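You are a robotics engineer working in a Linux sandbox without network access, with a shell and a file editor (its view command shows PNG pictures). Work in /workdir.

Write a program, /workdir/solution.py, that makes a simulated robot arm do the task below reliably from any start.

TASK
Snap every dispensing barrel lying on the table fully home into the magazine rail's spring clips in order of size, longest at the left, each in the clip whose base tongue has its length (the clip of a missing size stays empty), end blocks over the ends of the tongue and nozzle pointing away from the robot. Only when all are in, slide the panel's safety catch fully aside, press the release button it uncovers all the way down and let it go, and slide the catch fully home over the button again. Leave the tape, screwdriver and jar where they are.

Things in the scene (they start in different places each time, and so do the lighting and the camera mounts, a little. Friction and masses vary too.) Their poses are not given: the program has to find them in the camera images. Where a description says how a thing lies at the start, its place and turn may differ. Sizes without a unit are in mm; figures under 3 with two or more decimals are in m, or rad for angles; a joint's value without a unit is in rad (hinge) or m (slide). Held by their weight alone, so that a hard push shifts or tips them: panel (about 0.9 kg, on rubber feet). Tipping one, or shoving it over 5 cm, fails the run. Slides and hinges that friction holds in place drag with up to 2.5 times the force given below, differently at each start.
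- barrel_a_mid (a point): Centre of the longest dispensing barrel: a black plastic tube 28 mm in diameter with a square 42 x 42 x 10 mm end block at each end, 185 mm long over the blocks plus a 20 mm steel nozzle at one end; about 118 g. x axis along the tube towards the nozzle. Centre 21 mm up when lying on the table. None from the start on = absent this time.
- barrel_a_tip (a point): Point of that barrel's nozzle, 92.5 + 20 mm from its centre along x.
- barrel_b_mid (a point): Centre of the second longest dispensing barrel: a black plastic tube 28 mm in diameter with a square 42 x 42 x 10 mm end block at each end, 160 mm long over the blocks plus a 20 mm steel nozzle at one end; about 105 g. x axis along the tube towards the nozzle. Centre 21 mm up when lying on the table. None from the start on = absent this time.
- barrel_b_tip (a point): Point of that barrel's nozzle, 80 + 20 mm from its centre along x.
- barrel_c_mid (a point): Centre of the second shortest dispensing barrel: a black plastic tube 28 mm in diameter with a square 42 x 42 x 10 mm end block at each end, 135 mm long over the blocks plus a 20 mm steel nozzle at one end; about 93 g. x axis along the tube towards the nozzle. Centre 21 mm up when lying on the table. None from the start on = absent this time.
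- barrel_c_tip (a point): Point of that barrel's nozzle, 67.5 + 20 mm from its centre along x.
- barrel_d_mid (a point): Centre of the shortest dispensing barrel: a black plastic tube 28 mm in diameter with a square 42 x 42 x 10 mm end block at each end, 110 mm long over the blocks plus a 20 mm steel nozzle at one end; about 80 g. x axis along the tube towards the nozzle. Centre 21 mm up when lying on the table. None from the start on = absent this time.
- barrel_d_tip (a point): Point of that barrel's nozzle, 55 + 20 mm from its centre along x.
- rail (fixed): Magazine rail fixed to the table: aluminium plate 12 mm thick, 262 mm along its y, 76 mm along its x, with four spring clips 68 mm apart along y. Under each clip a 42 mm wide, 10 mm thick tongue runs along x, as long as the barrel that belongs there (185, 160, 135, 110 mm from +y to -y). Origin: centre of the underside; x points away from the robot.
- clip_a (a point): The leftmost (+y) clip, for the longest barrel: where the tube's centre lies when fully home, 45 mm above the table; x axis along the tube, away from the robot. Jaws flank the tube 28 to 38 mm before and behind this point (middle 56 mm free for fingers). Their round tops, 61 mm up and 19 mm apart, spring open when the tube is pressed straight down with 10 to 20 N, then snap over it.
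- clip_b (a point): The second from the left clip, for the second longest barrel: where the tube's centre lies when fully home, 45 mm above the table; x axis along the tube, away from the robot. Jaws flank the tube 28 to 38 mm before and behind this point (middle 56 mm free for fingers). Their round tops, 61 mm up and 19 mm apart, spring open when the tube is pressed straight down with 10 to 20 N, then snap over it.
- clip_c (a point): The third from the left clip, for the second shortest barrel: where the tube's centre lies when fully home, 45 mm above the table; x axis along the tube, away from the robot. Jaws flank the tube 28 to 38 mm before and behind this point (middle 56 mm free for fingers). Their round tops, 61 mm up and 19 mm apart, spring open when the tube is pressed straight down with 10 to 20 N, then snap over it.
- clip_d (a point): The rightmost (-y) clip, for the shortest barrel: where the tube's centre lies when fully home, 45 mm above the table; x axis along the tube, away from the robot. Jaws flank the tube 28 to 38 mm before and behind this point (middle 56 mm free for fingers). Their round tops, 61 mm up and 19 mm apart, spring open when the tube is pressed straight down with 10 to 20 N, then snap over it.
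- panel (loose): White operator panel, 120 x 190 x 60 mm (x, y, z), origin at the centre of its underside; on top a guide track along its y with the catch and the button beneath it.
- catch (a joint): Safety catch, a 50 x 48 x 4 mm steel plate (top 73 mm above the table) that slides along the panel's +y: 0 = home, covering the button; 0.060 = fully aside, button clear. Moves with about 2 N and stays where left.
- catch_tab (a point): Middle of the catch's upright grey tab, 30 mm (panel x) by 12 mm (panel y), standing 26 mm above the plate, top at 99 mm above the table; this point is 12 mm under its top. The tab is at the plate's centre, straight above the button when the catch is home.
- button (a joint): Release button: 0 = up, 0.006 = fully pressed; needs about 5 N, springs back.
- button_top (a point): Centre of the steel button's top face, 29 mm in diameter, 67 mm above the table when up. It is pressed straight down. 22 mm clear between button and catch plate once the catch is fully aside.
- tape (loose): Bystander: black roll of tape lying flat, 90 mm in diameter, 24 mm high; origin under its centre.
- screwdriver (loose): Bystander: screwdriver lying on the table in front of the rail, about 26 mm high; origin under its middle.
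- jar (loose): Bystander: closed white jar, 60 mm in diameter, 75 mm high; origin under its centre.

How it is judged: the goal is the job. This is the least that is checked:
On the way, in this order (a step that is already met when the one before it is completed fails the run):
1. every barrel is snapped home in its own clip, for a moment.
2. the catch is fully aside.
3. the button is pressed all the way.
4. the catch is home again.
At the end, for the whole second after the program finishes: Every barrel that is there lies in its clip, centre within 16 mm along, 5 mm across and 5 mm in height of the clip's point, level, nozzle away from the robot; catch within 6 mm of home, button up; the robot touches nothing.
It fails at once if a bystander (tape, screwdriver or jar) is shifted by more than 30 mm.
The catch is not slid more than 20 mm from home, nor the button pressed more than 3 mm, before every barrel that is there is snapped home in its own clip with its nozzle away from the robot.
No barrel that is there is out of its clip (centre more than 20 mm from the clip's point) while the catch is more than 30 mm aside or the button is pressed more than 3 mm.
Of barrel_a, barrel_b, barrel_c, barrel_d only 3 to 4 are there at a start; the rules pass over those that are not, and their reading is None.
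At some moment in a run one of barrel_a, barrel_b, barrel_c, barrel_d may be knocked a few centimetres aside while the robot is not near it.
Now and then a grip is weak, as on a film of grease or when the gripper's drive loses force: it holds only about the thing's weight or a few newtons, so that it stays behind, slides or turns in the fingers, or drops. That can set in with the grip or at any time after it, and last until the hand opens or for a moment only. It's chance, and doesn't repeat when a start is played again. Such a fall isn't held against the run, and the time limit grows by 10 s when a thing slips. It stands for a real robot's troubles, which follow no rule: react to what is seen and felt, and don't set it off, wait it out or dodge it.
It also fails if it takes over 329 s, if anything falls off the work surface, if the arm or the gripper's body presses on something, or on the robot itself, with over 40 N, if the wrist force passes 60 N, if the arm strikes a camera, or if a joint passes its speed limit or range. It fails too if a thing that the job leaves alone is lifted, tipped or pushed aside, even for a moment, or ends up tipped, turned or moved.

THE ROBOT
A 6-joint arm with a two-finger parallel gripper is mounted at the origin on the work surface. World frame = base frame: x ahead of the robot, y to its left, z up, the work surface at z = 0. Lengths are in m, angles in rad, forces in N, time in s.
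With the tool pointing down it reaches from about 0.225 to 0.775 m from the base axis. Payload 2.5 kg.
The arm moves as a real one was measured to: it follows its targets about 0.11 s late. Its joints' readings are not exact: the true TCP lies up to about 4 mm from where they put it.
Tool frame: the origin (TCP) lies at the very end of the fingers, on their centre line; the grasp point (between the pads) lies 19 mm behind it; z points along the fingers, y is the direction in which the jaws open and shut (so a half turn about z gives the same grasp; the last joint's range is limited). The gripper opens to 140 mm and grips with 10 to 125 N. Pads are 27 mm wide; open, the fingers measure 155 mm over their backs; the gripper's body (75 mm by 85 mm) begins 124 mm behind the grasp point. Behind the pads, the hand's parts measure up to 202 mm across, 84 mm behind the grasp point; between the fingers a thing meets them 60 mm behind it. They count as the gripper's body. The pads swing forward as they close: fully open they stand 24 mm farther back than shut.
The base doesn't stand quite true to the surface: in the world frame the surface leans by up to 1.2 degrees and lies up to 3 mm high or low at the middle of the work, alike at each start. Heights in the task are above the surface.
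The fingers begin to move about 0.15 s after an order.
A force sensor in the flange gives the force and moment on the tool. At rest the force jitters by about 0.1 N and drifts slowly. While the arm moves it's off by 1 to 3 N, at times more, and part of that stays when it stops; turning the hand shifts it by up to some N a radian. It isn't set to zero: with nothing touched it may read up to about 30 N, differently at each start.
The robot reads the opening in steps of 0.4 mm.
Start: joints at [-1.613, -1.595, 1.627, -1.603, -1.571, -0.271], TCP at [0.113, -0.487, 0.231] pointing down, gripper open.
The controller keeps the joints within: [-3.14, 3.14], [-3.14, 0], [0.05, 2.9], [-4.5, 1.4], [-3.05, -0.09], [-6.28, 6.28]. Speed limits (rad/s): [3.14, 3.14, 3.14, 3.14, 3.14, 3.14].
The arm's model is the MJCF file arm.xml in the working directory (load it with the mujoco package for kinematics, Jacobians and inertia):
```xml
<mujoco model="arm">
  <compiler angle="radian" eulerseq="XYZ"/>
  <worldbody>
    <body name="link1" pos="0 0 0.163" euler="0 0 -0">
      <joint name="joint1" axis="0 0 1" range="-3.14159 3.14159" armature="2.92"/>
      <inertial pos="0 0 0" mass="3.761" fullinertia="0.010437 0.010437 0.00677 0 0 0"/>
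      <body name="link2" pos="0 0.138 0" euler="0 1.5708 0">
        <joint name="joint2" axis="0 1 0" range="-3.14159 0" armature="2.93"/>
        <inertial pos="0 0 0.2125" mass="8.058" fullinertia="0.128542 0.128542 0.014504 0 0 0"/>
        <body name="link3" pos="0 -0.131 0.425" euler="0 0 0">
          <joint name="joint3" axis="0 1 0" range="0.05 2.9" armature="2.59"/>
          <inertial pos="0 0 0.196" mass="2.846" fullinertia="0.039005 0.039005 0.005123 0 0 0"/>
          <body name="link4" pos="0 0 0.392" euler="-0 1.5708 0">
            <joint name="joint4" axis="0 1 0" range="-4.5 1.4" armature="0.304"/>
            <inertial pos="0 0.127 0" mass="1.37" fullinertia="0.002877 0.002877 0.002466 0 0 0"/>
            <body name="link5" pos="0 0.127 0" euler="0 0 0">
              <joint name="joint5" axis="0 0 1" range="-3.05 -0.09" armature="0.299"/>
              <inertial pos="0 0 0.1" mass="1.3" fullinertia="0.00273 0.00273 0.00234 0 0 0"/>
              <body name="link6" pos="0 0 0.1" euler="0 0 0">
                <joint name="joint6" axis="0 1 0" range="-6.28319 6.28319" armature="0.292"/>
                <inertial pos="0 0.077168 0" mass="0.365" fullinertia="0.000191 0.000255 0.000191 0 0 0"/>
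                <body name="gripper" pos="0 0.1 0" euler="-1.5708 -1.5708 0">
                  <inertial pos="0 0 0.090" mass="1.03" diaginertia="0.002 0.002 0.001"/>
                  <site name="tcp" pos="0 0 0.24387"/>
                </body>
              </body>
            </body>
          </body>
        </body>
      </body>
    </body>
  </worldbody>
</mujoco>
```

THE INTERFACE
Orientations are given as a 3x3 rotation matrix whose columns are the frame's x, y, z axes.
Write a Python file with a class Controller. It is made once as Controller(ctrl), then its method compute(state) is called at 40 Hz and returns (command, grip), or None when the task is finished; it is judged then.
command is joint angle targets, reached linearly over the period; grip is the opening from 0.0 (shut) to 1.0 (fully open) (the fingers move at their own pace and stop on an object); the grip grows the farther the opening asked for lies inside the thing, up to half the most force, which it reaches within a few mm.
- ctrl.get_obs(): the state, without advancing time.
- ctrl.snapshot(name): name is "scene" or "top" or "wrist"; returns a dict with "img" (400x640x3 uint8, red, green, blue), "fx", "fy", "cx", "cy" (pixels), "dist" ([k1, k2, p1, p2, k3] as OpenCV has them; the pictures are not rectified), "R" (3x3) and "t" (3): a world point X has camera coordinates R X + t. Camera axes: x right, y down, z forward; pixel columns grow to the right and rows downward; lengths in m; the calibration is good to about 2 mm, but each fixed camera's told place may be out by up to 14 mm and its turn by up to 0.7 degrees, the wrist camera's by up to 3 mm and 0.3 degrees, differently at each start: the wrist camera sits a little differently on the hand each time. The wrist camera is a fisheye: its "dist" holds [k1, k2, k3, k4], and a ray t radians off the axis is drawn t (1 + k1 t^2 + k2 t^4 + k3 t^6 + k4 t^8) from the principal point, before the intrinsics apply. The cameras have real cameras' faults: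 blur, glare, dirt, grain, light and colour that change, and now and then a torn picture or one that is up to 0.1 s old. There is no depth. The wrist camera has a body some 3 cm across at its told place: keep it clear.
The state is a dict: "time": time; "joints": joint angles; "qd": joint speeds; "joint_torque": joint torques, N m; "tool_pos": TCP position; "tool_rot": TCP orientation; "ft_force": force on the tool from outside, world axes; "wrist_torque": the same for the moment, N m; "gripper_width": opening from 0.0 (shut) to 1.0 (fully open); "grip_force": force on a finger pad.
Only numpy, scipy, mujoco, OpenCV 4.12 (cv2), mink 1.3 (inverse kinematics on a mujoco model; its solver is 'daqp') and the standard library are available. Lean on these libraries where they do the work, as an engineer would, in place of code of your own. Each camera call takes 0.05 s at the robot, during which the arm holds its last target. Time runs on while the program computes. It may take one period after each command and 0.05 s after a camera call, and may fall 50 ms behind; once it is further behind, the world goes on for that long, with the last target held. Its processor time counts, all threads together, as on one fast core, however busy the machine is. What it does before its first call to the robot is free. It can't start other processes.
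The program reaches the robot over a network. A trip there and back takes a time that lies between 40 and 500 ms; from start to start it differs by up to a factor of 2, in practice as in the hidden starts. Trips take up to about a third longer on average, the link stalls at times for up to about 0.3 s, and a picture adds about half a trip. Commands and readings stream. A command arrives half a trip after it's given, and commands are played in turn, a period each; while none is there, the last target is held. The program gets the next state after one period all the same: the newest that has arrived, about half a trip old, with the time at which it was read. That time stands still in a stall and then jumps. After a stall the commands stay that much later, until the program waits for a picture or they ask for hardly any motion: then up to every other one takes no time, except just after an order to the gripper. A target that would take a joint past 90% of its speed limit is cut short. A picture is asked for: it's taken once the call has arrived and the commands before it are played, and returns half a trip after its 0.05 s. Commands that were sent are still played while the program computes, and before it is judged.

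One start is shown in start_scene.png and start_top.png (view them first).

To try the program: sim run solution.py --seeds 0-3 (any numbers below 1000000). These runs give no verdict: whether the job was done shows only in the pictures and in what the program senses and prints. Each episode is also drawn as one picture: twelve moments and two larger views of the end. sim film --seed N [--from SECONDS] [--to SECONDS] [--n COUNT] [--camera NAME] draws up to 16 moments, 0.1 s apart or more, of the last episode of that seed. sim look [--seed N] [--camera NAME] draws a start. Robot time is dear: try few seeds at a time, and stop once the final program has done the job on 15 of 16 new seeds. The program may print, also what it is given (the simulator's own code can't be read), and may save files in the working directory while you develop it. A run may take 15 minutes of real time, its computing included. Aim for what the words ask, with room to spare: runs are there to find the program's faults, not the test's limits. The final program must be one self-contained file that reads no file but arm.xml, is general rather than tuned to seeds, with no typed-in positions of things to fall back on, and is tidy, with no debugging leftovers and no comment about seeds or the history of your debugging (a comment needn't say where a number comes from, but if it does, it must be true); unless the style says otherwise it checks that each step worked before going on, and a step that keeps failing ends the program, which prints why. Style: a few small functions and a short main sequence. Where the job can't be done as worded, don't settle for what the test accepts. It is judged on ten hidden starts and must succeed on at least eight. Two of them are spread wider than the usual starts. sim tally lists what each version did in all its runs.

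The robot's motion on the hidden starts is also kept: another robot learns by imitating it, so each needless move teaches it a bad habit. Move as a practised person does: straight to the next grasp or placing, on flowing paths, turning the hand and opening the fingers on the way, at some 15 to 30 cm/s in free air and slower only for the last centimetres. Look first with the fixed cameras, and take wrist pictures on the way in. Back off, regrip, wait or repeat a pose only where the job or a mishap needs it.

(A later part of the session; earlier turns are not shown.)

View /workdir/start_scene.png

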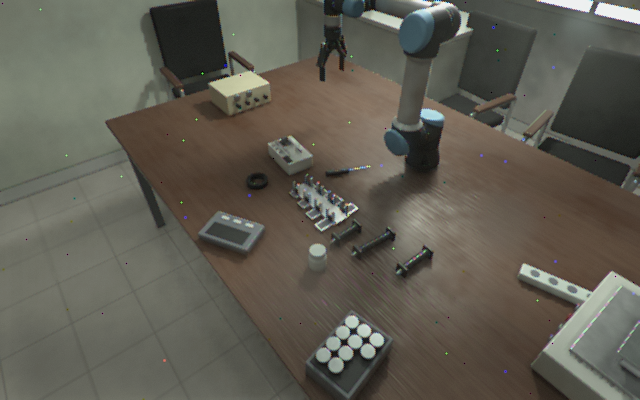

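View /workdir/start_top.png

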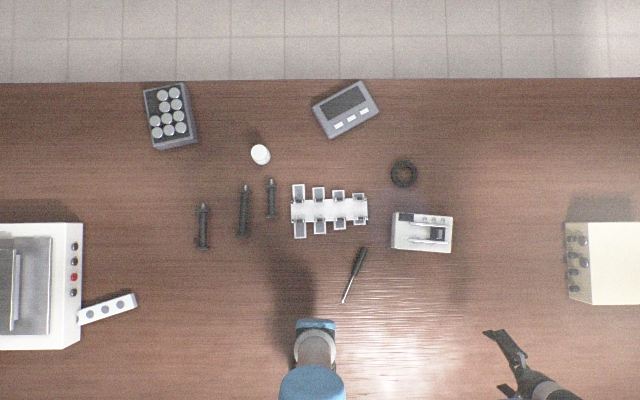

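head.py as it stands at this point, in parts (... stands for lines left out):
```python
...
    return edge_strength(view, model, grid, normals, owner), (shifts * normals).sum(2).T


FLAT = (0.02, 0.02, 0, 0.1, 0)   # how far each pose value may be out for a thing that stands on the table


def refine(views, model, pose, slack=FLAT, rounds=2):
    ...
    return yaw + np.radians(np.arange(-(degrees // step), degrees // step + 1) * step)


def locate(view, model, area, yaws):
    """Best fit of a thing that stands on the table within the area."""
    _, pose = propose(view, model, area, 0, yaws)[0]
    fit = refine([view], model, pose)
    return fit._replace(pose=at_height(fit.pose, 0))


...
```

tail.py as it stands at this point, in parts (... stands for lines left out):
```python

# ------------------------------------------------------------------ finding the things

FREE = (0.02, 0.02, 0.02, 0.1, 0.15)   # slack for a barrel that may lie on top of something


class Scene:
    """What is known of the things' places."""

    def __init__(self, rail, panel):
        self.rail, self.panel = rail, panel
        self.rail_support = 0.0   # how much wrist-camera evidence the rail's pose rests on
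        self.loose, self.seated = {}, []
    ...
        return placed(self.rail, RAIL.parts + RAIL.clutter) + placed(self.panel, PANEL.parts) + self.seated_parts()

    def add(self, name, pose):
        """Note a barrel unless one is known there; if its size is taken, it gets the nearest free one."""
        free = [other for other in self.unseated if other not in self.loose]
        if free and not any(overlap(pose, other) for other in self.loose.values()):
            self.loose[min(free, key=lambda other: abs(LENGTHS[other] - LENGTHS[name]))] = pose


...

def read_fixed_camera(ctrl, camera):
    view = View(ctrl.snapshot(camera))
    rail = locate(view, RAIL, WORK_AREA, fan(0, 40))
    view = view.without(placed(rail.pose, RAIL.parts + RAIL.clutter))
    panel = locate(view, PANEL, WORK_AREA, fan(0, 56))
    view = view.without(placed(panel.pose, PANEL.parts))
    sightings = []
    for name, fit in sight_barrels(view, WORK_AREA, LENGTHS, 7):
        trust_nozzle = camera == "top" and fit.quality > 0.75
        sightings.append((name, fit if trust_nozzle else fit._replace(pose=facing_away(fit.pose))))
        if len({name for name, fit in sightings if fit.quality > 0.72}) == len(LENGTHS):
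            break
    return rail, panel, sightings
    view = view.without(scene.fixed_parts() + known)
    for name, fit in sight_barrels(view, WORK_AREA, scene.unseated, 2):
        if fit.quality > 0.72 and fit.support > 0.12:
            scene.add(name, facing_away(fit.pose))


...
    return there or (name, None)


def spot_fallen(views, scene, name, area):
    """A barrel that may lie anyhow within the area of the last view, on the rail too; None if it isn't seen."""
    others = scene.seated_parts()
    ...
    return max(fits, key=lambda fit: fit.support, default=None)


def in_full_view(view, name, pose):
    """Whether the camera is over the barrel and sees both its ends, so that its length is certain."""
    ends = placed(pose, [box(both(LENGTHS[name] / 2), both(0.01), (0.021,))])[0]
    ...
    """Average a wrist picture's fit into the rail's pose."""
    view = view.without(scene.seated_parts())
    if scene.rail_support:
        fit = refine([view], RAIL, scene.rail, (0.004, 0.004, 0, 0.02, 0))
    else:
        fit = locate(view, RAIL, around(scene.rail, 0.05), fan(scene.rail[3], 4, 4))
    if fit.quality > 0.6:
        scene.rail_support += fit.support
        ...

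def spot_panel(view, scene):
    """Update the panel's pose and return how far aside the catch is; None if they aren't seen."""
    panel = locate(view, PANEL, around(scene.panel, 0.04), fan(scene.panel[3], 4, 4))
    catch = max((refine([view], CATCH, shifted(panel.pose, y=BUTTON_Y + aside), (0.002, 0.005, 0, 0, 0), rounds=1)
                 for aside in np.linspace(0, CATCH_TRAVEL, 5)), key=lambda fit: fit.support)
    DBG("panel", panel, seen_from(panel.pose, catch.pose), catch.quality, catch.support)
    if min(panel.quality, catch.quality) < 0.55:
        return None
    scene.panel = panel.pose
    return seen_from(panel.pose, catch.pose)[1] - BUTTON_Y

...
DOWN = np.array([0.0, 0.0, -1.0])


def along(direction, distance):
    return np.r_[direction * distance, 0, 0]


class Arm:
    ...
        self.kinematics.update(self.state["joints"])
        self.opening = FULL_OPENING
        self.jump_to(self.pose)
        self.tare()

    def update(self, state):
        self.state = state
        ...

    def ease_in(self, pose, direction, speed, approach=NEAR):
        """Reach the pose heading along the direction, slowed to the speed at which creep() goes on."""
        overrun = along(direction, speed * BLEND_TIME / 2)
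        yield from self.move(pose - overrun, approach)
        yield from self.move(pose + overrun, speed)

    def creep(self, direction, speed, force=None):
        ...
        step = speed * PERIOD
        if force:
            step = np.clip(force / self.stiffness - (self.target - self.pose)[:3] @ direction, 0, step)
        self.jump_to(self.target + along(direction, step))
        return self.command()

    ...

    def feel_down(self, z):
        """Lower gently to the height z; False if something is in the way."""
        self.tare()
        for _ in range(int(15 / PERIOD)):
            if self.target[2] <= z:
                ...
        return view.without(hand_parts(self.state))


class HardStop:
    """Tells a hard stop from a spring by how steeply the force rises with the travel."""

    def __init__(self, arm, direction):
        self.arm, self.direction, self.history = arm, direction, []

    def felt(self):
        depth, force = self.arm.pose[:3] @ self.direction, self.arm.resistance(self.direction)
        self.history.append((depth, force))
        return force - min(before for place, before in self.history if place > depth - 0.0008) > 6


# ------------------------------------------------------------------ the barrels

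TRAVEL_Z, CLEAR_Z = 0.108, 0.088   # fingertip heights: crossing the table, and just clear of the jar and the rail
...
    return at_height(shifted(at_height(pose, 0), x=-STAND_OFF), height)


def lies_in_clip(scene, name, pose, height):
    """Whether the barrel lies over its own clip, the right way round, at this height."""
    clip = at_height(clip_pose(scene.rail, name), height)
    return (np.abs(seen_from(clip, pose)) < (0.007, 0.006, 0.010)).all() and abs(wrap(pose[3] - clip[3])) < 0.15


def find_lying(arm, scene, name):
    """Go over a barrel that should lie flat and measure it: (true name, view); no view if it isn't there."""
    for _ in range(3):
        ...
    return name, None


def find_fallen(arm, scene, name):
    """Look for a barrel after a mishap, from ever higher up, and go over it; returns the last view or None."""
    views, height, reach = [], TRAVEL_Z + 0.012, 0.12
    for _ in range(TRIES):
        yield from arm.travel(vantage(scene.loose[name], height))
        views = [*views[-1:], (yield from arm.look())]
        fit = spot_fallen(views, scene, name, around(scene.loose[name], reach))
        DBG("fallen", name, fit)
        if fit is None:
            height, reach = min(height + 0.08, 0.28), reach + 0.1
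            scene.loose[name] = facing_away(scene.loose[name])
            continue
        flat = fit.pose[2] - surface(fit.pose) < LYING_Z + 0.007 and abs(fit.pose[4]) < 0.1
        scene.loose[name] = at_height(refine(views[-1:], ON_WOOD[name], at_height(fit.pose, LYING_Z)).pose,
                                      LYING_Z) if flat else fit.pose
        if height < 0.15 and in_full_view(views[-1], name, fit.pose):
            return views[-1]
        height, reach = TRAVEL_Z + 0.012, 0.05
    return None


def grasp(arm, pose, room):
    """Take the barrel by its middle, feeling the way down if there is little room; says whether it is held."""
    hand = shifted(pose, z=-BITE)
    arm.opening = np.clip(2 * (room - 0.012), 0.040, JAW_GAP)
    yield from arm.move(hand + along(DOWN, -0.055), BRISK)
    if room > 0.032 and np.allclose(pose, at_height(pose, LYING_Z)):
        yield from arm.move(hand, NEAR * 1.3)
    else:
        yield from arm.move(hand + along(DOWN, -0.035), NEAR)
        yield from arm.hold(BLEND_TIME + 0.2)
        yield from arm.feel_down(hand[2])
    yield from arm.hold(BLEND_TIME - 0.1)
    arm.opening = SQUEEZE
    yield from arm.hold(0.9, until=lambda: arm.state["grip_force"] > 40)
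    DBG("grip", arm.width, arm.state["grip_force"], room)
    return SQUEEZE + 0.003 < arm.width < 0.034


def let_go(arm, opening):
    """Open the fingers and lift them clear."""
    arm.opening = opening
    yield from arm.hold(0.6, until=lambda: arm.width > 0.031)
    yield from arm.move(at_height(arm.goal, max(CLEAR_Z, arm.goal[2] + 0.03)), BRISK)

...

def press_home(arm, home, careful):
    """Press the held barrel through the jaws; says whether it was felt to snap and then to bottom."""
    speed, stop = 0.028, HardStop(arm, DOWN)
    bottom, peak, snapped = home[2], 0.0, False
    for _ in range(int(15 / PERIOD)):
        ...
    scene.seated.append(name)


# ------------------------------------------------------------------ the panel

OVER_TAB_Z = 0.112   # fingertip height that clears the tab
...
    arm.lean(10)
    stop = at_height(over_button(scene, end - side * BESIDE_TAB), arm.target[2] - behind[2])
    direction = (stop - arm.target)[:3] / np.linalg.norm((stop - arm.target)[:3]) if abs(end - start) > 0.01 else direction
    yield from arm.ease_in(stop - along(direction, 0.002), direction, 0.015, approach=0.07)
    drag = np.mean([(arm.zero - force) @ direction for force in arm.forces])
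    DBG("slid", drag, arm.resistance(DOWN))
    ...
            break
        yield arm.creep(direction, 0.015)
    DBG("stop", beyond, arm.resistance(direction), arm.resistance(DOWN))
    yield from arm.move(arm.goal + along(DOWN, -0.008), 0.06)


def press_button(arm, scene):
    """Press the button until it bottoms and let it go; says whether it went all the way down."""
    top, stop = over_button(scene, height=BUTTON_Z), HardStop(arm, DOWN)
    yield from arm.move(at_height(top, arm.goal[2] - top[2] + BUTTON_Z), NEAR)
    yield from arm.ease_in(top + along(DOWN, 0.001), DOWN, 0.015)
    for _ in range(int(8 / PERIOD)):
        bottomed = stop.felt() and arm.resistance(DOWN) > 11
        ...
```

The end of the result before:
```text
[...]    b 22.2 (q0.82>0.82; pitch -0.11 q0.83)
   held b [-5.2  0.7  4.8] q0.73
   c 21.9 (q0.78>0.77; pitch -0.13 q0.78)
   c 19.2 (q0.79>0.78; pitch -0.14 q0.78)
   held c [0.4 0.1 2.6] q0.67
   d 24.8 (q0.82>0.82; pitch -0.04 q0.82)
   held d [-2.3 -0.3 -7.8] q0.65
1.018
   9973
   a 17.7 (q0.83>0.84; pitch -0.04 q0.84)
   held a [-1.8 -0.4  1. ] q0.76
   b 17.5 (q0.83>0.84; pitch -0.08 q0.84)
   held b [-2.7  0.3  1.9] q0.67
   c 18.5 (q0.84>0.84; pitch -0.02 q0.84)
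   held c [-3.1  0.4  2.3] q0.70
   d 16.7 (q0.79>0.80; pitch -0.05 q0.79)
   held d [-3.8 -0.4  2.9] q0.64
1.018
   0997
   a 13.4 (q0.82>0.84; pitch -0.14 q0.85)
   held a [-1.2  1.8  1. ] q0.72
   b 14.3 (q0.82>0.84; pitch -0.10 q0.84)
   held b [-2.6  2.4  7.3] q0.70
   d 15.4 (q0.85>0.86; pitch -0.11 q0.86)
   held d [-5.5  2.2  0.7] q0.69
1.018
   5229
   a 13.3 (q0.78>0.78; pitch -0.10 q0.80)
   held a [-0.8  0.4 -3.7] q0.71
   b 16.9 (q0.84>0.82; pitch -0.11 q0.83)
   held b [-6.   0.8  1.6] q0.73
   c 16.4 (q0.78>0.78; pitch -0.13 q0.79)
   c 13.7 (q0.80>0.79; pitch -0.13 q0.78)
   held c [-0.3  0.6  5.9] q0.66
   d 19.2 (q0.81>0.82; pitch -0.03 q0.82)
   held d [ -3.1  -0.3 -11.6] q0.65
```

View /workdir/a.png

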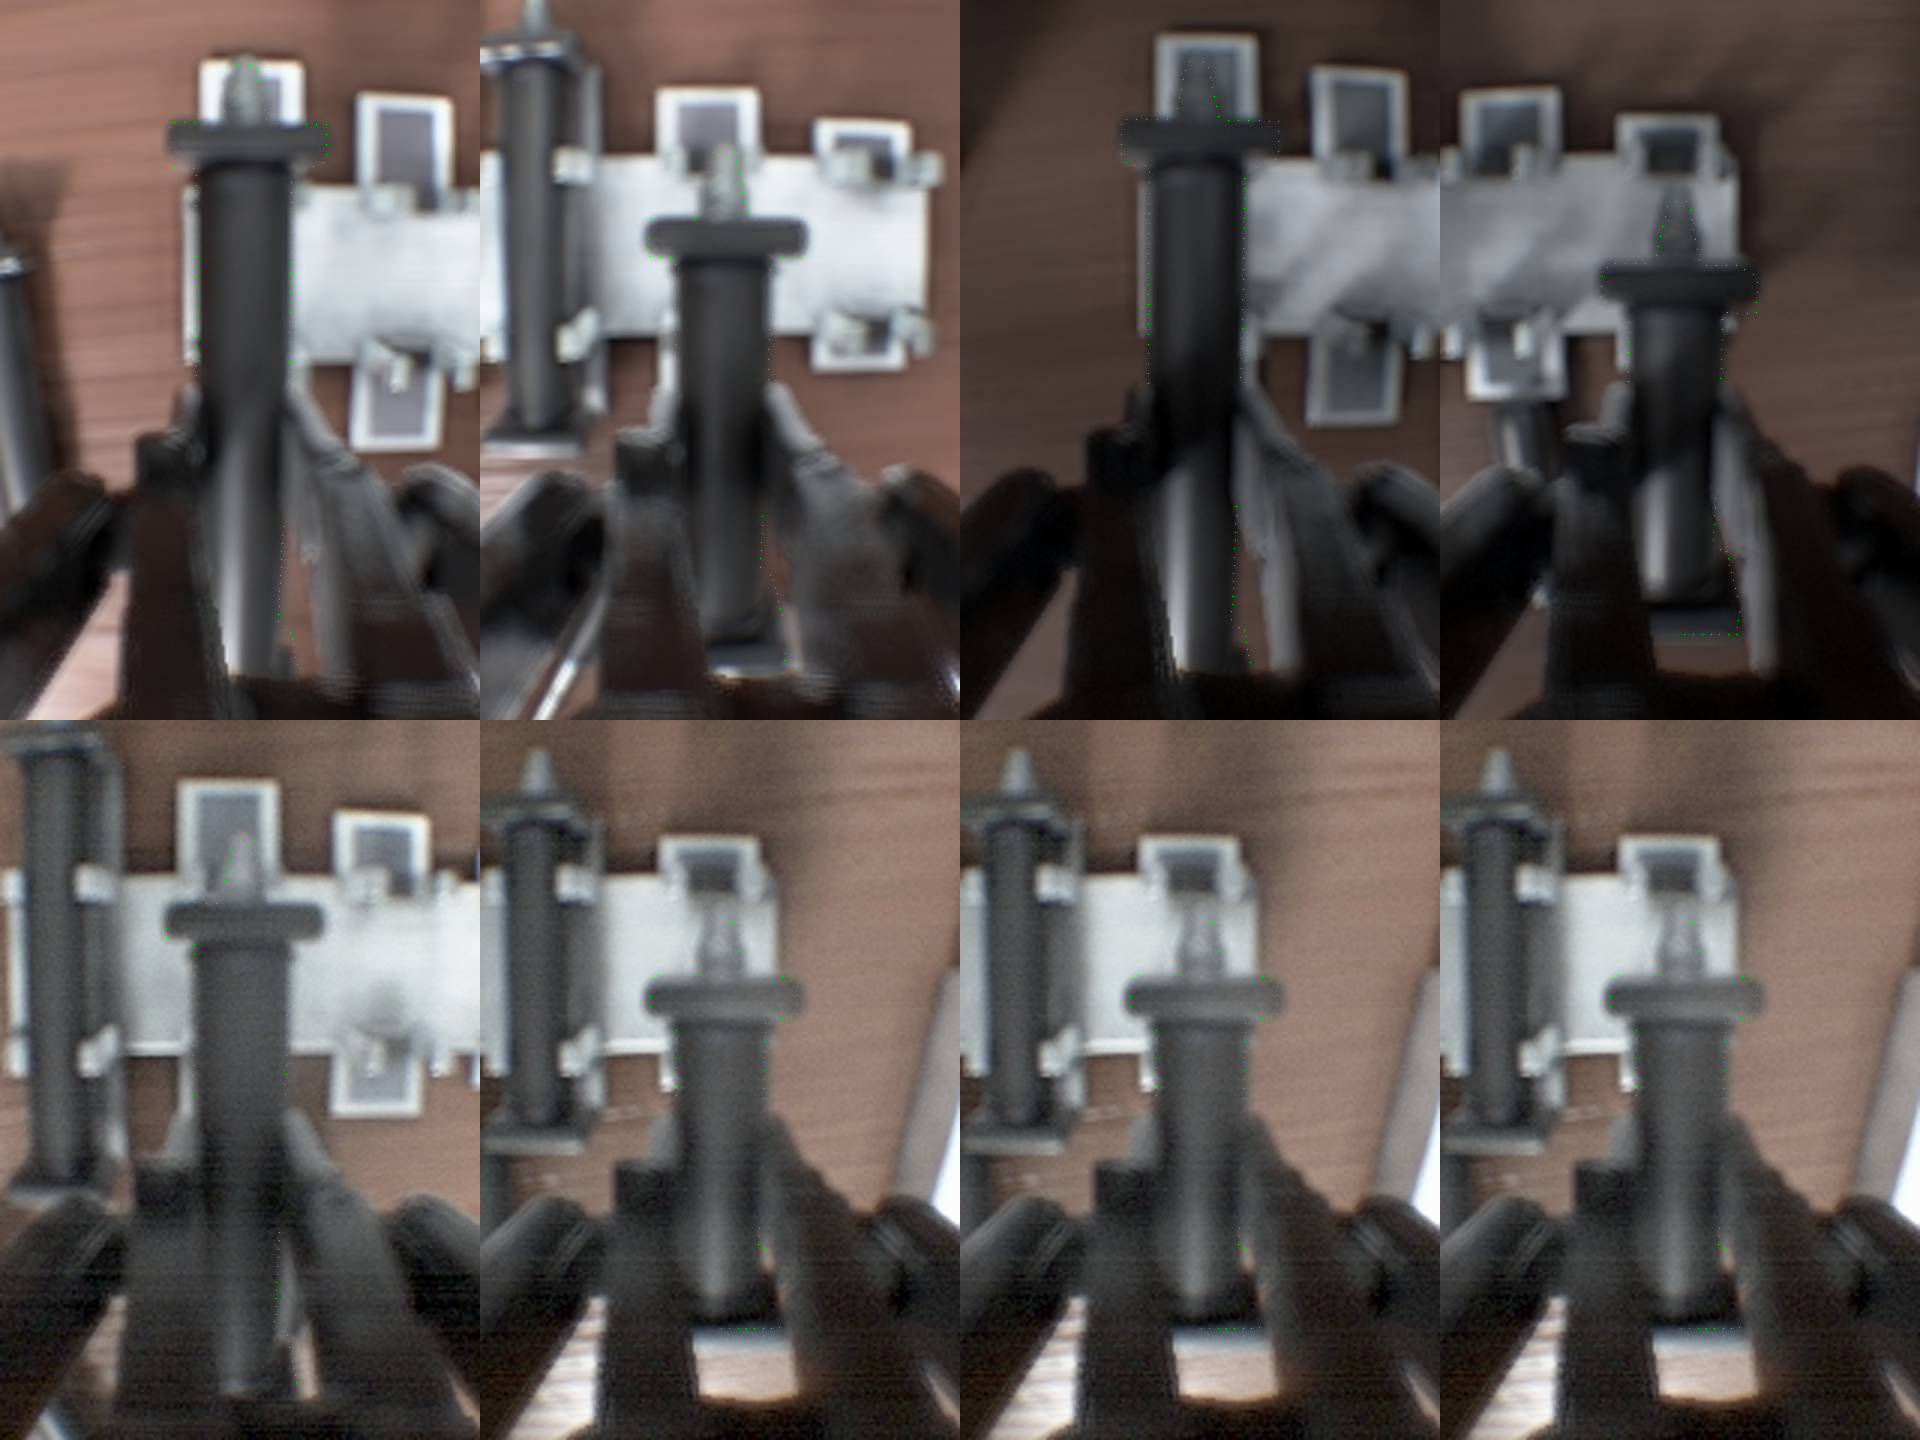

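```bash
cd /workdir; python - <<'E'
s=open('head.py').read()
s=s.replace('''FLAT = (0.02, 0.02, 0, 0.1, 0)   # how far each pose value may be out for a thing that stands on the table
''','''# How far each value of a pose may be out.
FLAT = (0.02, 0.02, 0, 0.1, 0)
CLOSE_UP = (0.02, 0.02, 0.005, 0.1, 0)   # a little height absorbs the wrist camera's error of scale
FREE = (0.02, 0.02, 0.02, 0.1, 0.15)     # a barrel that may lie on top of something
''')
s=s.replace('''def locate(view, model, area, yaws):''','''def locate(view, model, area, yaws, slack=FLAT):''').replace('''    fit = refine([view], model, pose)
    return fit._replace(pose=at_height(fit.pose, 0))''','''    return refine([view], model, pose, slack)''')
open('head.py','w').write(s)
s=open('tail.py').read()
def rep(a,b):
    global s
    assert a in s,a
    s=s.replace(a,b)
def between(a,b,new):
    global s
    i=s.index(a);j=s.index(b,i);s=s[:i]+new+s[j:]
rep('''FREE = (0.02, 0.02, 0.02, 0.1, 0.15)   # slack for a barrel that may lie on top of something

''','')
rep("self.rail, self.panel = rail, panel","self.rail, self.panel = at_height(rail, 0), at_height(panel, 0)")
rep("fan(0, 40)","fan(0, 48)");rep("fan(0, 56)","fan(0, 72)")
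rep('''        trust_nozzle = camera == "top" and fit.quality > 0.75
        sightings.append((name, fit if trust_nozzle else fit._replace(pose=facing_away(fit.pose))))
''','''        sightings.append((name, fit))
''')
rep('''"""Note a barrel unless one is known there; if its size is taken, it gets the nearest free one."""''','''"""Note a barrel unless one is known there. Its size and its nozzle's end are guesses until seen close up."""''')
rep("- LENGTHS[name]))] = pose","- LENGTHS[name]))] = facing_away(pose)")
rep("scene.add(name, facing_away(fit.pose))","scene.add(name, fit.pose)")
between("def spot_fallen","def in_full_view",'''def other_barrels(view, scene, name):
    """Parts of the other barrels, where this view shows them."""
    parts = scene.seated_parts()
    for other, pose in scene.loose.items():
        if other != name:
            _, pose = propose(view, ON_WOOD[other], around(pose, 0.03), LYING_Z, fan(pose[3], 8))[0]
            fit = refine([view], ON_WOOD[other], pose)
            parts += placed(fit.pose, ON_WOOD[other].parts) if fit.quality > 0.7 else []
    return parts


def spot_fallen(views, scene, name, area):
    """Pose of a barrel that may lie anyhow within the area, on the rail too; None if it isn't seen."""
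    others = other_barrels(views[-1], scene, name)
    views = [view.without(others) for view in views]
    view, fits = views[-1], []
    for model, height in ((ON_WOOD[name], LYING_Z), (OVER_RAIL[name], SEATED_Z), (OVER_RAIL[name], PERCHED_Z)):
        for _, pose in propose(view, model, area, height, fan(0, 90, 10)[1:], 2):
            pose = refine([view], model, pose, rounds=1).pose
            guesses = [slide_along(view, model, pose + (0, 0, 0, turn, 0)) for turn in (0, np.pi)]
            fits += [refine(views, model, guess.pose, FREE, rounds=3) for guess in guesses]
    for fit in sorted(fits, key=lambda fit: -fit.support)[:4]:
        height = fit.pose[2] - surface(fit.pose)
        seen, flat = identify(view, at_height(fit.pose, LYING_Z), [name])
        DBG("  candidate", fit, height, seen, flat)
        if fit.quality < 0.58 or height < 0.008 or seen is None and flat.quality > fit.quality:
            continue
        lies_flat = seen and height < LYING_Z + 0.008 and flat.quality > fit.quality - 0.06
        return at_height(flat.pose, LYING_Z) if lies_flat else fit.pose
    return None


''')
rep("(0.004, 0.004, 0, 0.02, 0))","CLOSE_UP)")
rep("fan(scene.rail[3], 4, 4))","fan(scene.rail[3], 4, 4), CLOSE_UP)")
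rep("fan(scene.panel[3], 4, 4))","fan(scene.panel[3], 4, 4), CLOSE_UP)")
rep("scene.panel = panel.pose","scene.panel = at_height(panel.pose, 0)")
between("def lies_in_clip","def find_lying",'''def over_own_clip(scene, name, pose):
    """Whether the barrel lies in or on its clip so that it only needs pressing down."""
    clip = clip_pose(scene.rail, name)
    along, across, above = seen_from(clip, pose)
    return abs(along) < 0.006 and abs(across) < 0.007 and -0.012 < above < 0.04 and abs(wrap(pose[3] - clip[3])) < 0.15


''')
between("def find_fallen","def let_go",'''def find_fallen(arm, scene, name):
    """Look for a barrel after a mishap, from ever higher up, and go over it; returns the last view or None."""
    views, height, reach = [], 0.12, 0.12
    arm.opening = JAW_GAP
    for _ in range(TRIES):
        yield from arm.travel(vantage(scene.loose[name], height))
        views = [*views[-1:], (yield from arm.look())]
        pose = spot_fallen(views, scene, name, around(scene.loose[name], reach))
        DBG("fallen", name, pose)
        if pose is None:
            scene.loose[name] = facing_away(shifted(scene.loose[name], x=-0.03))
            views, height, reach = [], min(height + 0.08, 0.28), reach + 0.1
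            continue
        scene.loose[name] = pose
        if height < 0.15 and in_full_view(views[-1], name, pose):
            return views[-1]
        height, reach = 0.12, 0.05
    return None


def grasp(arm, pose, room):
    """Take the barrel here, feeling the way down if it is raised or hemmed in; says whether it is held."""
    hand, gap = shifted(pose, z=-BITE), np.clip(2 * (room - 0.012), 0.040, JAW_GAP)
    arm.opening = gap
    yield from arm.move(raised(hand, 0.055), BRISK)
    if room > 0.032 and np.allclose(pose, at_height(pose, LYING_Z)):
        yield from arm.move(hand, 1.3 * NEAR)
        yield from arm.hold(BLEND_TIME - 0.1)
    else:
        yield from arm.move(raised(hand, 0.035), NEAR)
        yield from arm.feel_down(hand[2])
    for _ in range(2):
        arm.opening = SQUEEZE
        yield from arm.hold(1.0, until=lambda: arm.state["grip_force"] > 40)
        DBG("grip", arm.width, arm.state["grip_force"], room)
        if arm.state["grip_force"] > 20:
            return SQUEEZE + 0.003 < arm.width < 0.034
        arm.opening = gap
        yield from arm.hold(0.6)
    return False


''')
between("def let_go","# ------------------------------------------------------------------ the panel",'''def let_go(arm):
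    """Open the fingers and lift them clear."""
    arm.opening = JAW_GAP
    yield from arm.hold(0.6, until=lambda: arm.width > 0.031)
    yield from arm.move(at_height(arm.goal, max(CLEAR_Z, arm.goal[2] + 0.03)), BRISK)


def put_down(arm, place):
    """Lay a badly held barrel back on the table."""
    yield from arm.move(at_height(arm.goal, 0.14), BRISK)
    yield from arm.travel(at_height(place, 0.14))
    yield from arm.move(at_height(place, CLEAR_Z), NEAR)
    yield from arm.feel_down(surface(place) + LYING_Z - BITE + 0.002)
    yield from let_go(arm)


def press_home(arm, home, clearance, careful):
    """Press the barrel through the jaws, from this far above the TCP's home pose; says whether it bottomed there."""
    speed, stop = 0.028, HardStop(arm)
    yield from arm.move(raised(home, clearance + 0.02), BRISK)
    yield from arm.ease_in(raised(home, clearance), DOWN, speed)
    bottom, bottomed = None, False
    for _ in range(int(15 / PERIOD)):
        force, above = arm.resistance(DOWN), arm.pose[2] - home[2]
        if bottom is None and force > 4:   # met early if the barrel has slid down the fingers
            bottom = max(above - SNAP_TRAVEL, 0.0)
        bottomed = stop.felt() and above < (bottom or 0.0) + 0.008
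        if bottomed or force > 28 or above < -0.003:
            break
        near_bottom = arm.target[2] - home[2] < (bottom or 0.0) + 0.002
        yield arm.creep(DOWN, speed, 30 if near_bottom else 42 if careful else None)
    DBG("press", bottomed, "force", force, "bottom", bottom, "at", above)
    arm.lean(0)
    return bottomed and above < 0.003


def press_with_fingertips(arm, scene, name):
    """Finish a barrel that lies in or on its clip by pressing on top of its tube."""
    arm.opening = 0.0
    home = raised(clip_pose(scene.rail, name), 0.014)
    pressed = yield from press_home(arm, home, 0.032, careful=True)
    yield from arm.move(at_height(home, TRAVEL_Z), BRISK)
    arm.opening = JAW_GAP
    return pressed


def carry(arm, scene, name):
    """Bring the held barrel up to its clip and return its fit in the fingers; None if it is lost on the way."""
    def lost():
        return arm.width < SQUEEZE + 0.002

    yield from arm.move(at_height(arm.goal, max(CLEAR_Z + 0.01, arm.goal[2] + 0.03)), BRISK)
    yield from arm.travel(vantage(clip_pose(scene.rail, name)), unless=lost)
    for _ in range(3):
        view = None if lost() else (yield from arm.look())
        if lost():
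            return None
        held = spot_held(view, name, arm.pose)
        fit = update_rail(view.without(placed(held.pose, OVER_RAIL[name].parts)), scene)
        DBG("held", seen_from(arm.pose, held.pose), held.pose[3:] - arm.pose[3:], held.quality, "rail", fit)
        if scene.rail_support:
            return held
        yield from arm.move(shifted(arm.goal, x=-0.02, y=0.03, z=0.02), BRISK)
    raise Failure("the wrist camera does not show the rail")


def pick_and_place(arm, scene, name, view, spare_place):
    """One go at taking the barrel to its clip; says whether it is home, and if not notes where to look."""
    pose, clip = scene.loose[name], clip_pose(scene.rail, name)
    along, across, _ = seen_from(scene.rail, pose)
    if abs(along) < 0.06 and abs(across) < 0.15 and abs(np.cos(pose[3] - clip[3])) > 0.7:
        pose = shifted(pose, x=-np.clip(along, -0.025, 0.025) * np.cos(pose[3] - clip[3]))   # between the jaws
    if not (yield from grasp(arm, pose, room_beside(view, pose))):
        print(f"No grip on barrel {name}.")
        yield from let_go(arm)
        return False
    held = yield from carry(arm, scene, name)
    if held is None:
        print(f"Barrel {name} slipped from the fingers.")
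        scene.loose[name] = at_height(arm.pose, LYING_Z)
        return False
    seen = held.quality > 0.55
    offset = seen_from(arm.pose, held.pose) if seen else np.array([0, 0, BITE])
    if seen and (abs(offset[0]) > 0.011 or abs(held.pose[4]) > 0.15):
        print(f"Barrel {name} sits badly in the fingers.")
        yield from put_down(arm, spare_place)
        scene.loose[name] = spare_place
        return False
    scene.loose[name] = clip_pose(scene.rail, name)
    home = yield from press_home(arm, shifted(scene.loose[name], *-offset), 0.032 if seen else 0.06, careful=not seen)
    yield from let_go(arm)
    if not home:
        print(f"Barrel {name} did not bottom where it should.")
    return home


def load_barrel(arm, scene, name):
    """Get one barrel home, looking for it afresh after every mishap."""
    name, view = yield from find_lying(arm, scene, name)
    view = view or (yield from find_fallen(arm, scene, name))
    if view is None and len(scene.loose) == len(scene.unseated):
        print(f"What looked like a fourth barrel, {name}, is none.")
        del scene.loose[name]
        return
    spare_place, only_press = scene.loose[name], False
    for _ in range(TRIES):
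        if view is None:
            raise Failure(f"barrel {name} cannot be found")
        only_press = not only_press and over_own_clip(scene, name, scene.loose[name])
        if (yield from press_with_fingertips(arm, scene, name) if only_press
                else pick_and_place(arm, scene, name, view, spare_place)):
            del scene.loose[name]
            scene.seated.append(name)
            return
        view = yield from find_fallen(arm, scene, name)
    raise Failure(f"barrel {name} is still not home after {TRIES} tries")


''')
between("class HardStop","# ------------------------------------------------------------------ the barrels",'''class HardStop:
    """Tells a hard stop under the hand from a spring by how steeply the force rises."""

    def __init__(self, arm):
        self.arm, self.history = arm, []

    def felt(self):
        z, force = self.arm.pose[2], self.arm.resistance(DOWN)
        self.history.append((z, force))
        return force - min(earlier for height, earlier in self.history if height < z + 0.0008) > 6


''')
rep("HardStop(arm, DOWN)","HardStop(arm)")
rep('''def along(direction, distance):
    return np.r_[direction * distance, 0, 0]
''','''def offset_by(pose, vector):
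    return pose + np.r_[vector, 0, 0]


def raised(pose, distance):
    return offset_by(pose, -distance * DOWN)
''')
rep('''        overrun = along(direction, speed * BLEND_TIME / 2)
        yield from self.move(pose - overrun, approach)
        yield from self.move(pose + overrun, speed)''','''        overrun = direction * speed * BLEND_TIME / 2
        yield from self.move(offset_by(pose, -overrun), approach)
        yield from self.move(offset_by(pose, overrun), speed)''')
rep("self.target + along(direction, step)","offset_by(self.target, step * direction)")
rep("stop - along(direction, 0.002)","offset_by(stop, -0.002 * direction)")
rep("arm.goal + along(DOWN, -0.008)","raised(arm.goal, 0.008)")
rep("top + along(DOWN, 0.001)","raised(top, -0.001)")
rep('''        self.tare()
        for _ in range(int(15''','''        yield from self.hold(BLEND_TIME + 0.2)
        self.tare()
        for _ in range(int(15''')
open('tail.py','w').write(s)
E
cat head.py tail.py devtail.py > dev.py; sim run dev.py --seeds 0-3
```

```text
seed 0: ran (50.74 s, 0.28 s of it while the program computed)
  peaks (forces smoothed over 0.04 s; joint_speed as a share of its limit): {'wrist_N': 22.45, 'joint_speed': 0.29}
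  printed:
    data/run_217576815185.pkl
    0.0 [ 0.6063 -0.0264 -0.0009 -0.1553  0.    ] [ 0.5314 -0.2887 -0.0035  0.0952  0.    ] {'d': array([0.5245, 0.3268, 0.0212, 0.0665, 0.    ]), 'a': array([0.4237, 0.404 , 0.0204, 0.2434, 0.    ]), 'b': array([0.4236, 0.4931, 0.0208, 0.1365, 0.    ]), 'c': array([0.434 , 0.2268, 0.0191, 0.4105, 0.    ])}
    4.2 lying a a Fit([0.4074 0.3973 0.0198 0.2473 0.    ] q0.83 s0.230)
    5.6 grip 0.0245 58.1623 0.0440
    7.9 held [0.0003 0.0009 0.014 ] [0.002 0.   ] 0.7046 rail Fit([ 0.5951 -0.0262  0.0052 -0.143   0.    ] q0.80 s0.296)
    10.1 press True force 7.7138 bottom 0.0006 at 0.0004
    12.9 lying b b Fit([0.408  0.486  0.0203 0.1416 0.    ] q0.84 s0.211)
    14.3 grip 0.0245 57.8153 0.0440
    17.1 held [-0.001  0.001  0.014] [0.001 0.   ] 0.7109 rail Fit([ 0.5942 -0.026   0.0038 -0.1418  0.    ] q0.83 s0.334)
    19.4 press True force 6.2764 bottom 0.0006 at 0.0006
    21.6 lying c c Fit([0.4178 0.2224 0.0189 0.4122 0.    ] q0.83 s0.179)
    22.9 grip 0.0245 58.7221 0.0440
    25.0 held [0.     0.0013 0.014 ] [0.0015 0.    ] 0.6828 rail Fit([ 0.5938 -0.0255  0.0053 -0.1406  0.    ] q0.78 s0.261)
    27.5 press True force 7.0075 bottom 0.0000 at 0.0003
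    30.1 lying d d Fit([0.5085 0.3226 0.0208 0.081  0.    ] q0.80 s0.147)
    31.6 grip 0.0245 62.1600 0.0440
    34.3 held [-0.0019  0.0022  0.014 ] [-0.0051  0.    ] 0.5684 rail Fit([ 0.5929 -0.026   0.0067 -0.1324  0.    ] q0.82 s0.176)
    36.6 press True force 9.0918 bottom 0.0000 at 0.0004
    38.7 panel Fit([ 0.5223 -0.287   0.002   0.109   0.    ] q0.86 s0.322) [-0.0009 -0.0417  0.    ] 0.7539 0.0828
    40.3 plate 0.0731
    41.4 slid 1.9903 4.9768
    41.9 stop 0.0059 5.0502 4.8277
    43.1 panel Fit([ 0.5232 -0.2868  0.0014  0.1074  0.    ] q0.87 s0.220) [-0.0028  0.0134  0.    ] 0.8129 0.0669
    44.5 button True 0.0060 12.4139
    46.9 plate 0.0732
    48.1 slid 1.5303 6.6947
    48.4 stop 0.0025 6.0692 9.4251
    49.4 panel Fit([ 0.5229 -0.2863  0.0019  0.1055  0.    ] q0.89 s0.228) [-0.0023 -0.0429  0.    ] 0.7079 0.0397
    Done: barrels a, b, c, d are home, the button was pressed and the catch is shut.
seed 1: ran (53.53 s, 0.37 s of it while the program computed)
  peaks (forces smoothed over 0.04 s; joint_speed as a share of its limit): {'wrist_N': 20.42, 'joint_speed': 0.29}
  printed:
    data/run_217576815155.pkl
    0.0 [ 0.6425 -0.     -0.0002  0.1345  0.    ] [ 0.5217 -0.2634 -0.0035  0.1264  0.    ] {'c': array([ 0.567 ,  0.4008,  0.022 , -0.2578,  0.    ]), 'd': array([0.5401, 0.2034, 0.0204, 0.3052, 0.    ]), 'a': array([0.4006, 0.2694, 0.0192, 0.0636, 0.    ]), 'b': array([ 0.3778,  0.3475,  0.0189, -0.0103,  0.    ])}
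    3.8 lying a a Fit([0.4074 0.2619 0.0189 0.0643 0.    ] q0.80 s0.213)
    5.2 grip 0.0245 58.5981 0.0440
    7.1 held [-0.0017  0.0046  0.0132] [-0.0137  0.143 ] 0.7061 rail Fit([ 0.649  -0.0162  0.002   0.1357  0.    ] q0.86 s0.350)
    9.4 press True force 8.5322 bottom 0.0000 at -0.0006
    12.0 lying b b Fit([ 0.3848  0.3384  0.019  -0.001   0.    ] q0.83 s0.204)
    13.4 grip 0.0245 58.3891 0.0440
    15.8 held [-0.0037  0.0052  0.0134] [-0.0139  0.1661] 0.5482 rail Fit([ 0.6487 -0.0153  0.0021  0.136   0.    ] q0.85 s0.365)
    20.5 press True force 9.6555 bottom 0.0038 at 0.0003
    23.1 lying c c Fit([ 0.5733  0.3862  0.0221 -0.2618  0.    ] q0.85 s0.191)
    24.5 grip 0.0245 57.5094 0.0440
    27.1 held [-0.0013  0.0048  0.0131] [-0.0118  0.0354] 0.5064 rail Fit([ 0.6482 -0.0152  0.0042  0.14    0.    ] q0.81 s0.277)
    31.8 press True force 7.1934 bottom 0.0037 at 0.0004
    33.9 lying d d Fit([0.5454 0.1952 0.0205 0.2528 0.    ] q0.83 s0.161)
    35.3 grip 0.0245 58.0767 0.0440
    37.5 held [-0.0003  0.0044  0.014 ] [-0.0219  0.    ] 0.5769 rail Fit([ 0.6479 -0.0155  0.0076  0.1416  0.    ] q0.80 s0.167)
    39.6 press True force 9.5027 bottom 0.0002 at 0.0003
    41.8 panel Fit([ 0.5284 -0.2796 -0.0006  0.1299  0.    ] q0.88 s0.342) [-0.0008 -0.0449  0.    ] 0.8001 0.0936
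    43.5 plate 0.0731
    44.6 slid 2.6492 4.2275
    45.1 stop 0.0051 6.1618 3.3117
    46.2 panel Fit([ 0.5284 -0.2774 -0.0004  0.1344  0.    ] q0.88 s0.225) [-0.001   0.0134  0.    ] 0.7531 0.0593
    47.5 button True 0.0060 11.7083
    49.8 plate 0.0732
    50.9 slid 2.6099 8.3362
    51.2 stop 0.0021 6.0008 8.5951
    52.2 panel Fit([ 0.5284 -0.2771 -0.0006  0.1313  0.    ] q0.88 s0.228) [-0.001  -0.0451  0.    ] 0.7598 0.0475
    Done: barrels a, b, c, d are home, the button was pressed and the catch is shut.
seed 2: ran (59.84 s, 0.47 s of it while the program computed)
  peaks (forces smoothed over 0.04 s; joint_speed as a share of its limit): {'wrist_N': 21.26, 'joint_speed': 0.29}
  printed:
    data/run_217576815421.pkl
    0.0 [ 0.5426 -0.1317 -0.0024 -0.0866  0.    ] [ 0.4622 -0.4883 -0.0057 -0.3857  0.    ] {'d': array([0.4145, 0.4387, 0.0203, 0.1258, 0.    ]), 'b': array([0.5747, 0.113 , 0.0203, 0.1928, 0.    ]), 'a': array([0.3873, 0.3177, 0.0195, 0.3949, 0.    ]), 'c': array([0.4496, 0.2492, 0.0195, 0.1618, 0.    ])}
    3.9 lying a a Fit([0.3711 0.3104 0.0187 0.3962 0.    ] q0.81 s0.220)
    5.2 grip 0.0245 61.7504 0.0440
    7.6 held [-0.002   0.0014  0.014 ] [-0.0072  0.    ] 0.7289 rail Fit([ 0.527  -0.1322  0.0019 -0.0855  0.    ] q0.88 s0.350)
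    10.1 press False force -0.1936 bottom 0.0001 at -0.0030
    Barrel a did not bottom where it should.
    11.4   candidate Fit([ 0.5378 -0.0309  0.0392 -0.0855 -0.0078] q0.81 s0.216) 0.0410 None Fit([ 0.5467 -0.0181  0.0191  3.0069  0.    ] q0.49 s0.039)
    11.4 fallen a [ 0.5378 -0.0309  0.0392 -0.0855 -0.0078]
    15.5 press True force 7.3670 bottom 0.0000 at -0.0002
    16.8 lying b b Fit([0.5567 0.1099 0.0202 0.1823 0.    ] q0.86 s0.219)
    18.1 grip 0.0245 62.2232 0.0440
    20.0 held [-0.0015  0.0014  0.014 ] [-0.0074  0.    ] 0.7385 rail Fit([ 0.5263 -0.1321  0.     -0.0823  0.    ] q0.84 s0.333)
    22.2 press True force 6.8641 bottom 0.0001 at 0.0004
    24.6 lying c c Fit([0.432  0.2439 0.0192 0.1496 0.    ] q0.80 s0.167)
    25.9 grip 0.0245 61.9627 0.0440
    28.4 held [-0.0006  0.0014  0.014 ] [-0.0105  0.    ] 0.6745 rail Fit([ 0.5264 -0.1312  0.0027 -0.0836  0.    ] q0.75 s0.243)
    30.6 press True force 7.0725 bottom 0.0001 at 0.0003
    34.0 lying d d Fit([0.3973 0.4317 0.0199 0.0983 0.    ] q0.77 s0.134)
    37.9 grip 0.0249 51.4111 0.0200
    41.3 held [0.0005 0.0012 0.014 ] [-0.008  0.   ] 0.6806 rail Fit([ 0.526  -0.1314  0.005  -0.079   0.    ] q0.77 s0.155)
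    43.5 press True force 7.2250 bottom 0.0005 at 0.0004
    45.9 panel Fit([ 0.4477 -0.4841 -0.0051 -0.3791  0.    ] q0.86 s0.324) [-0.0012 -0.042   0.    ] 0.8238 0.0992
    47.4 plate 0.0729
    48.5 slid 3.1623 7.5292
    49.2 stop 0.0085 6.3559 5.1373
    50.4 panel Fit([ 0.4724 -0.4902 -0.0077 -0.3674  0.    ] q0.52 s0.066) [0.004  0.0141 0.    ] 0.5324 0.0322
    51.2 panel Fit([ 0.4489 -0.4813 -0.0051 -0.3778  0.    ] q0.84 s0.255) [-0.0014  0.0141  0.    ] 0.7725 0.0883
    52.9 button True 0.0061 11.3109
    55.2 plate 0.0730
    56.3 slid 2.1919 8.1401
    56.6 stop 0.0025 7.0647 9.7397
    57.7 panel Fit([ 0.4768 -0.4918 -0.0081 -0.3606  0.    ] q0.54 s0.080) [-0.0011 -0.0463  0.    ] 0.5724 0.0403
    58.5 panel Fit([ 0.4489 -0.4812 -0.0052 -0.3764  0.    ] q0.87 s0.267) [-0.0016 -0.045   0.    ] 0.8001 0.0924
    Done: barrels a, b, c, d are home, the button was pressed and the catch is shut.
seed 3: ran (54.09 s, 0.56 s of it while the program computed)
  peaks (forces smoothed over 0.04 s; joint_speed as a share of its limit): {'wrist_N': 21.88, 'joint_speed': 0.29}
  printed:
    data/run_217576815186.pkl
    0.0 [ 0.6347 -0.1655 -0.0013 -0.1185  0.    ] [ 0.5188 -0.416  -0.0044 -0.2334  0.    ] {'a': array([ 0.4731,  0.2731,  0.0203, -0.2888,  0.    ]), 'c': array([0.5115, 0.4437, 0.0216, 0.3187, 0.    ]), 'b': array([0.4011, 0.1642, 0.0181, 0.1748, 0.    ]), 'd': array([0.5027, 0.0848, 0.0195, 0.0877, 0.    ])}
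    3.9 lying a a Fit([ 0.4696  0.2813  0.02   -0.2874  0.    ] q0.80 s0.213)
    5.3 grip 0.0245 62.1034 0.0440
    7.7 held [-0.0008  0.0024  0.0128] [-0.0151  0.1363] 0.6984 rail Fit([ 0.6315 -0.1526  0.0054 -0.1166  0.    ] q0.84 s0.352)
    10.0 press True force 9.1542 bottom 0.0000 at -0.0009
    12.3 lying b b Fit([0.3962 0.174  0.0183 0.1665 0.    ] q0.83 s0.191)
    13.8 grip 0.0245 61.5771 0.0440
    16.0 held [-0.0007  0.0021  0.014 ] [-0.0073  0.    ] 0.7032 rail Fit([ 0.6311 -0.1528  0.0029 -0.1171  0.    ] q0.87 s0.354)
    18.2 press True force 5.4580 bottom 0.0001 at 0.0003
    21.4 lying c c Fit([0.507  0.4521 0.0215 0.3046 0.    ] q0.86 s0.188)
    22.8 grip 0.0245 62.3918 0.0440
    26.1 held [0.0004 0.0025 0.014 ] [-0.0091  0.    ] 0.6984 rail Fit([ 0.6308 -0.1519  0.0049 -0.1167  0.    ] q0.75 s0.241)
    28.1 press True force 10.6466 bottom 0.0055 at 0.0057
    Barrel c did not bottom where it should.
    29.4   candidate Fit([ 0.6295 -0.1871  0.0336 -0.1186 -0.0471] q0.77 s0.156) 0.0350 c Fit([ 0.6307 -0.1869  0.0195 -0.127   0.    ] q0.68 s0.117)
    29.4 fallen c [ 0.6295 -0.1871  0.0336 -0.1186 -0.0471]
    32.4 press True force 6.9855 bottom 0.0000 at -0.0003
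    34.4 lying d d Fit([0.4965 0.0957 0.0193 0.0824 0.    ] q0.84 s0.156)
    35.7 grip 0.0245 62.2534 0.0440
    38.0 held [-0.0001  0.0021  0.014 ] [-0.0087  0.    ] 0.6397 rail Fit([ 0.6304 -0.1519  0.0078 -0.1162  0.    ] q0.81 s0.170)
    40.2 press True force 9.9669 bottom 0.0002 at 0.0001
    42.3 panel Fit([ 0.516  -0.3993  0.0003 -0.2272  0.    ] q0.89 s0.347) [-0.0011 -0.0417  0.    ] 0.8020 0.0941
    43.9 plate 0.0730
    44.9 slid 3.3978 6.6301
    45.6 stop 0.0081 7.6244 4.7198
    46.8 panel Fit([ 0.5175 -0.3963 -0.0003 -0.2264  0.    ] q0.92 s0.247) [-0.0026  0.0135  0.    ] 0.7982 0.0669
    48.0 button True 0.0061 11.1492
    50.3 plate 0.0730
    51.4 slid 2.8549 8.2058
    51.7 stop 0.0025 6.2179 9.2577
    52.8 panel Fit([ 0.5173 -0.396  -0.0006 -0.2281  0.    ] q0.91 s0.239) [-0.0023 -0.0441  0.    ] 0.7779 0.0499
    Done: barrels a, b, c, d are home, the button was pressed and the catch is shut.
seed 0 drawn, picture: /workdir/pics/film_22_0.png
seed 1 drawn, picture: /workdir/pics/film_22_1.png
seed 2 drawn, picture: /workdir/pics/film_22_2.png
seed 3 drawn, picture: /workdir/pics/film_22_3.png
4 run
```

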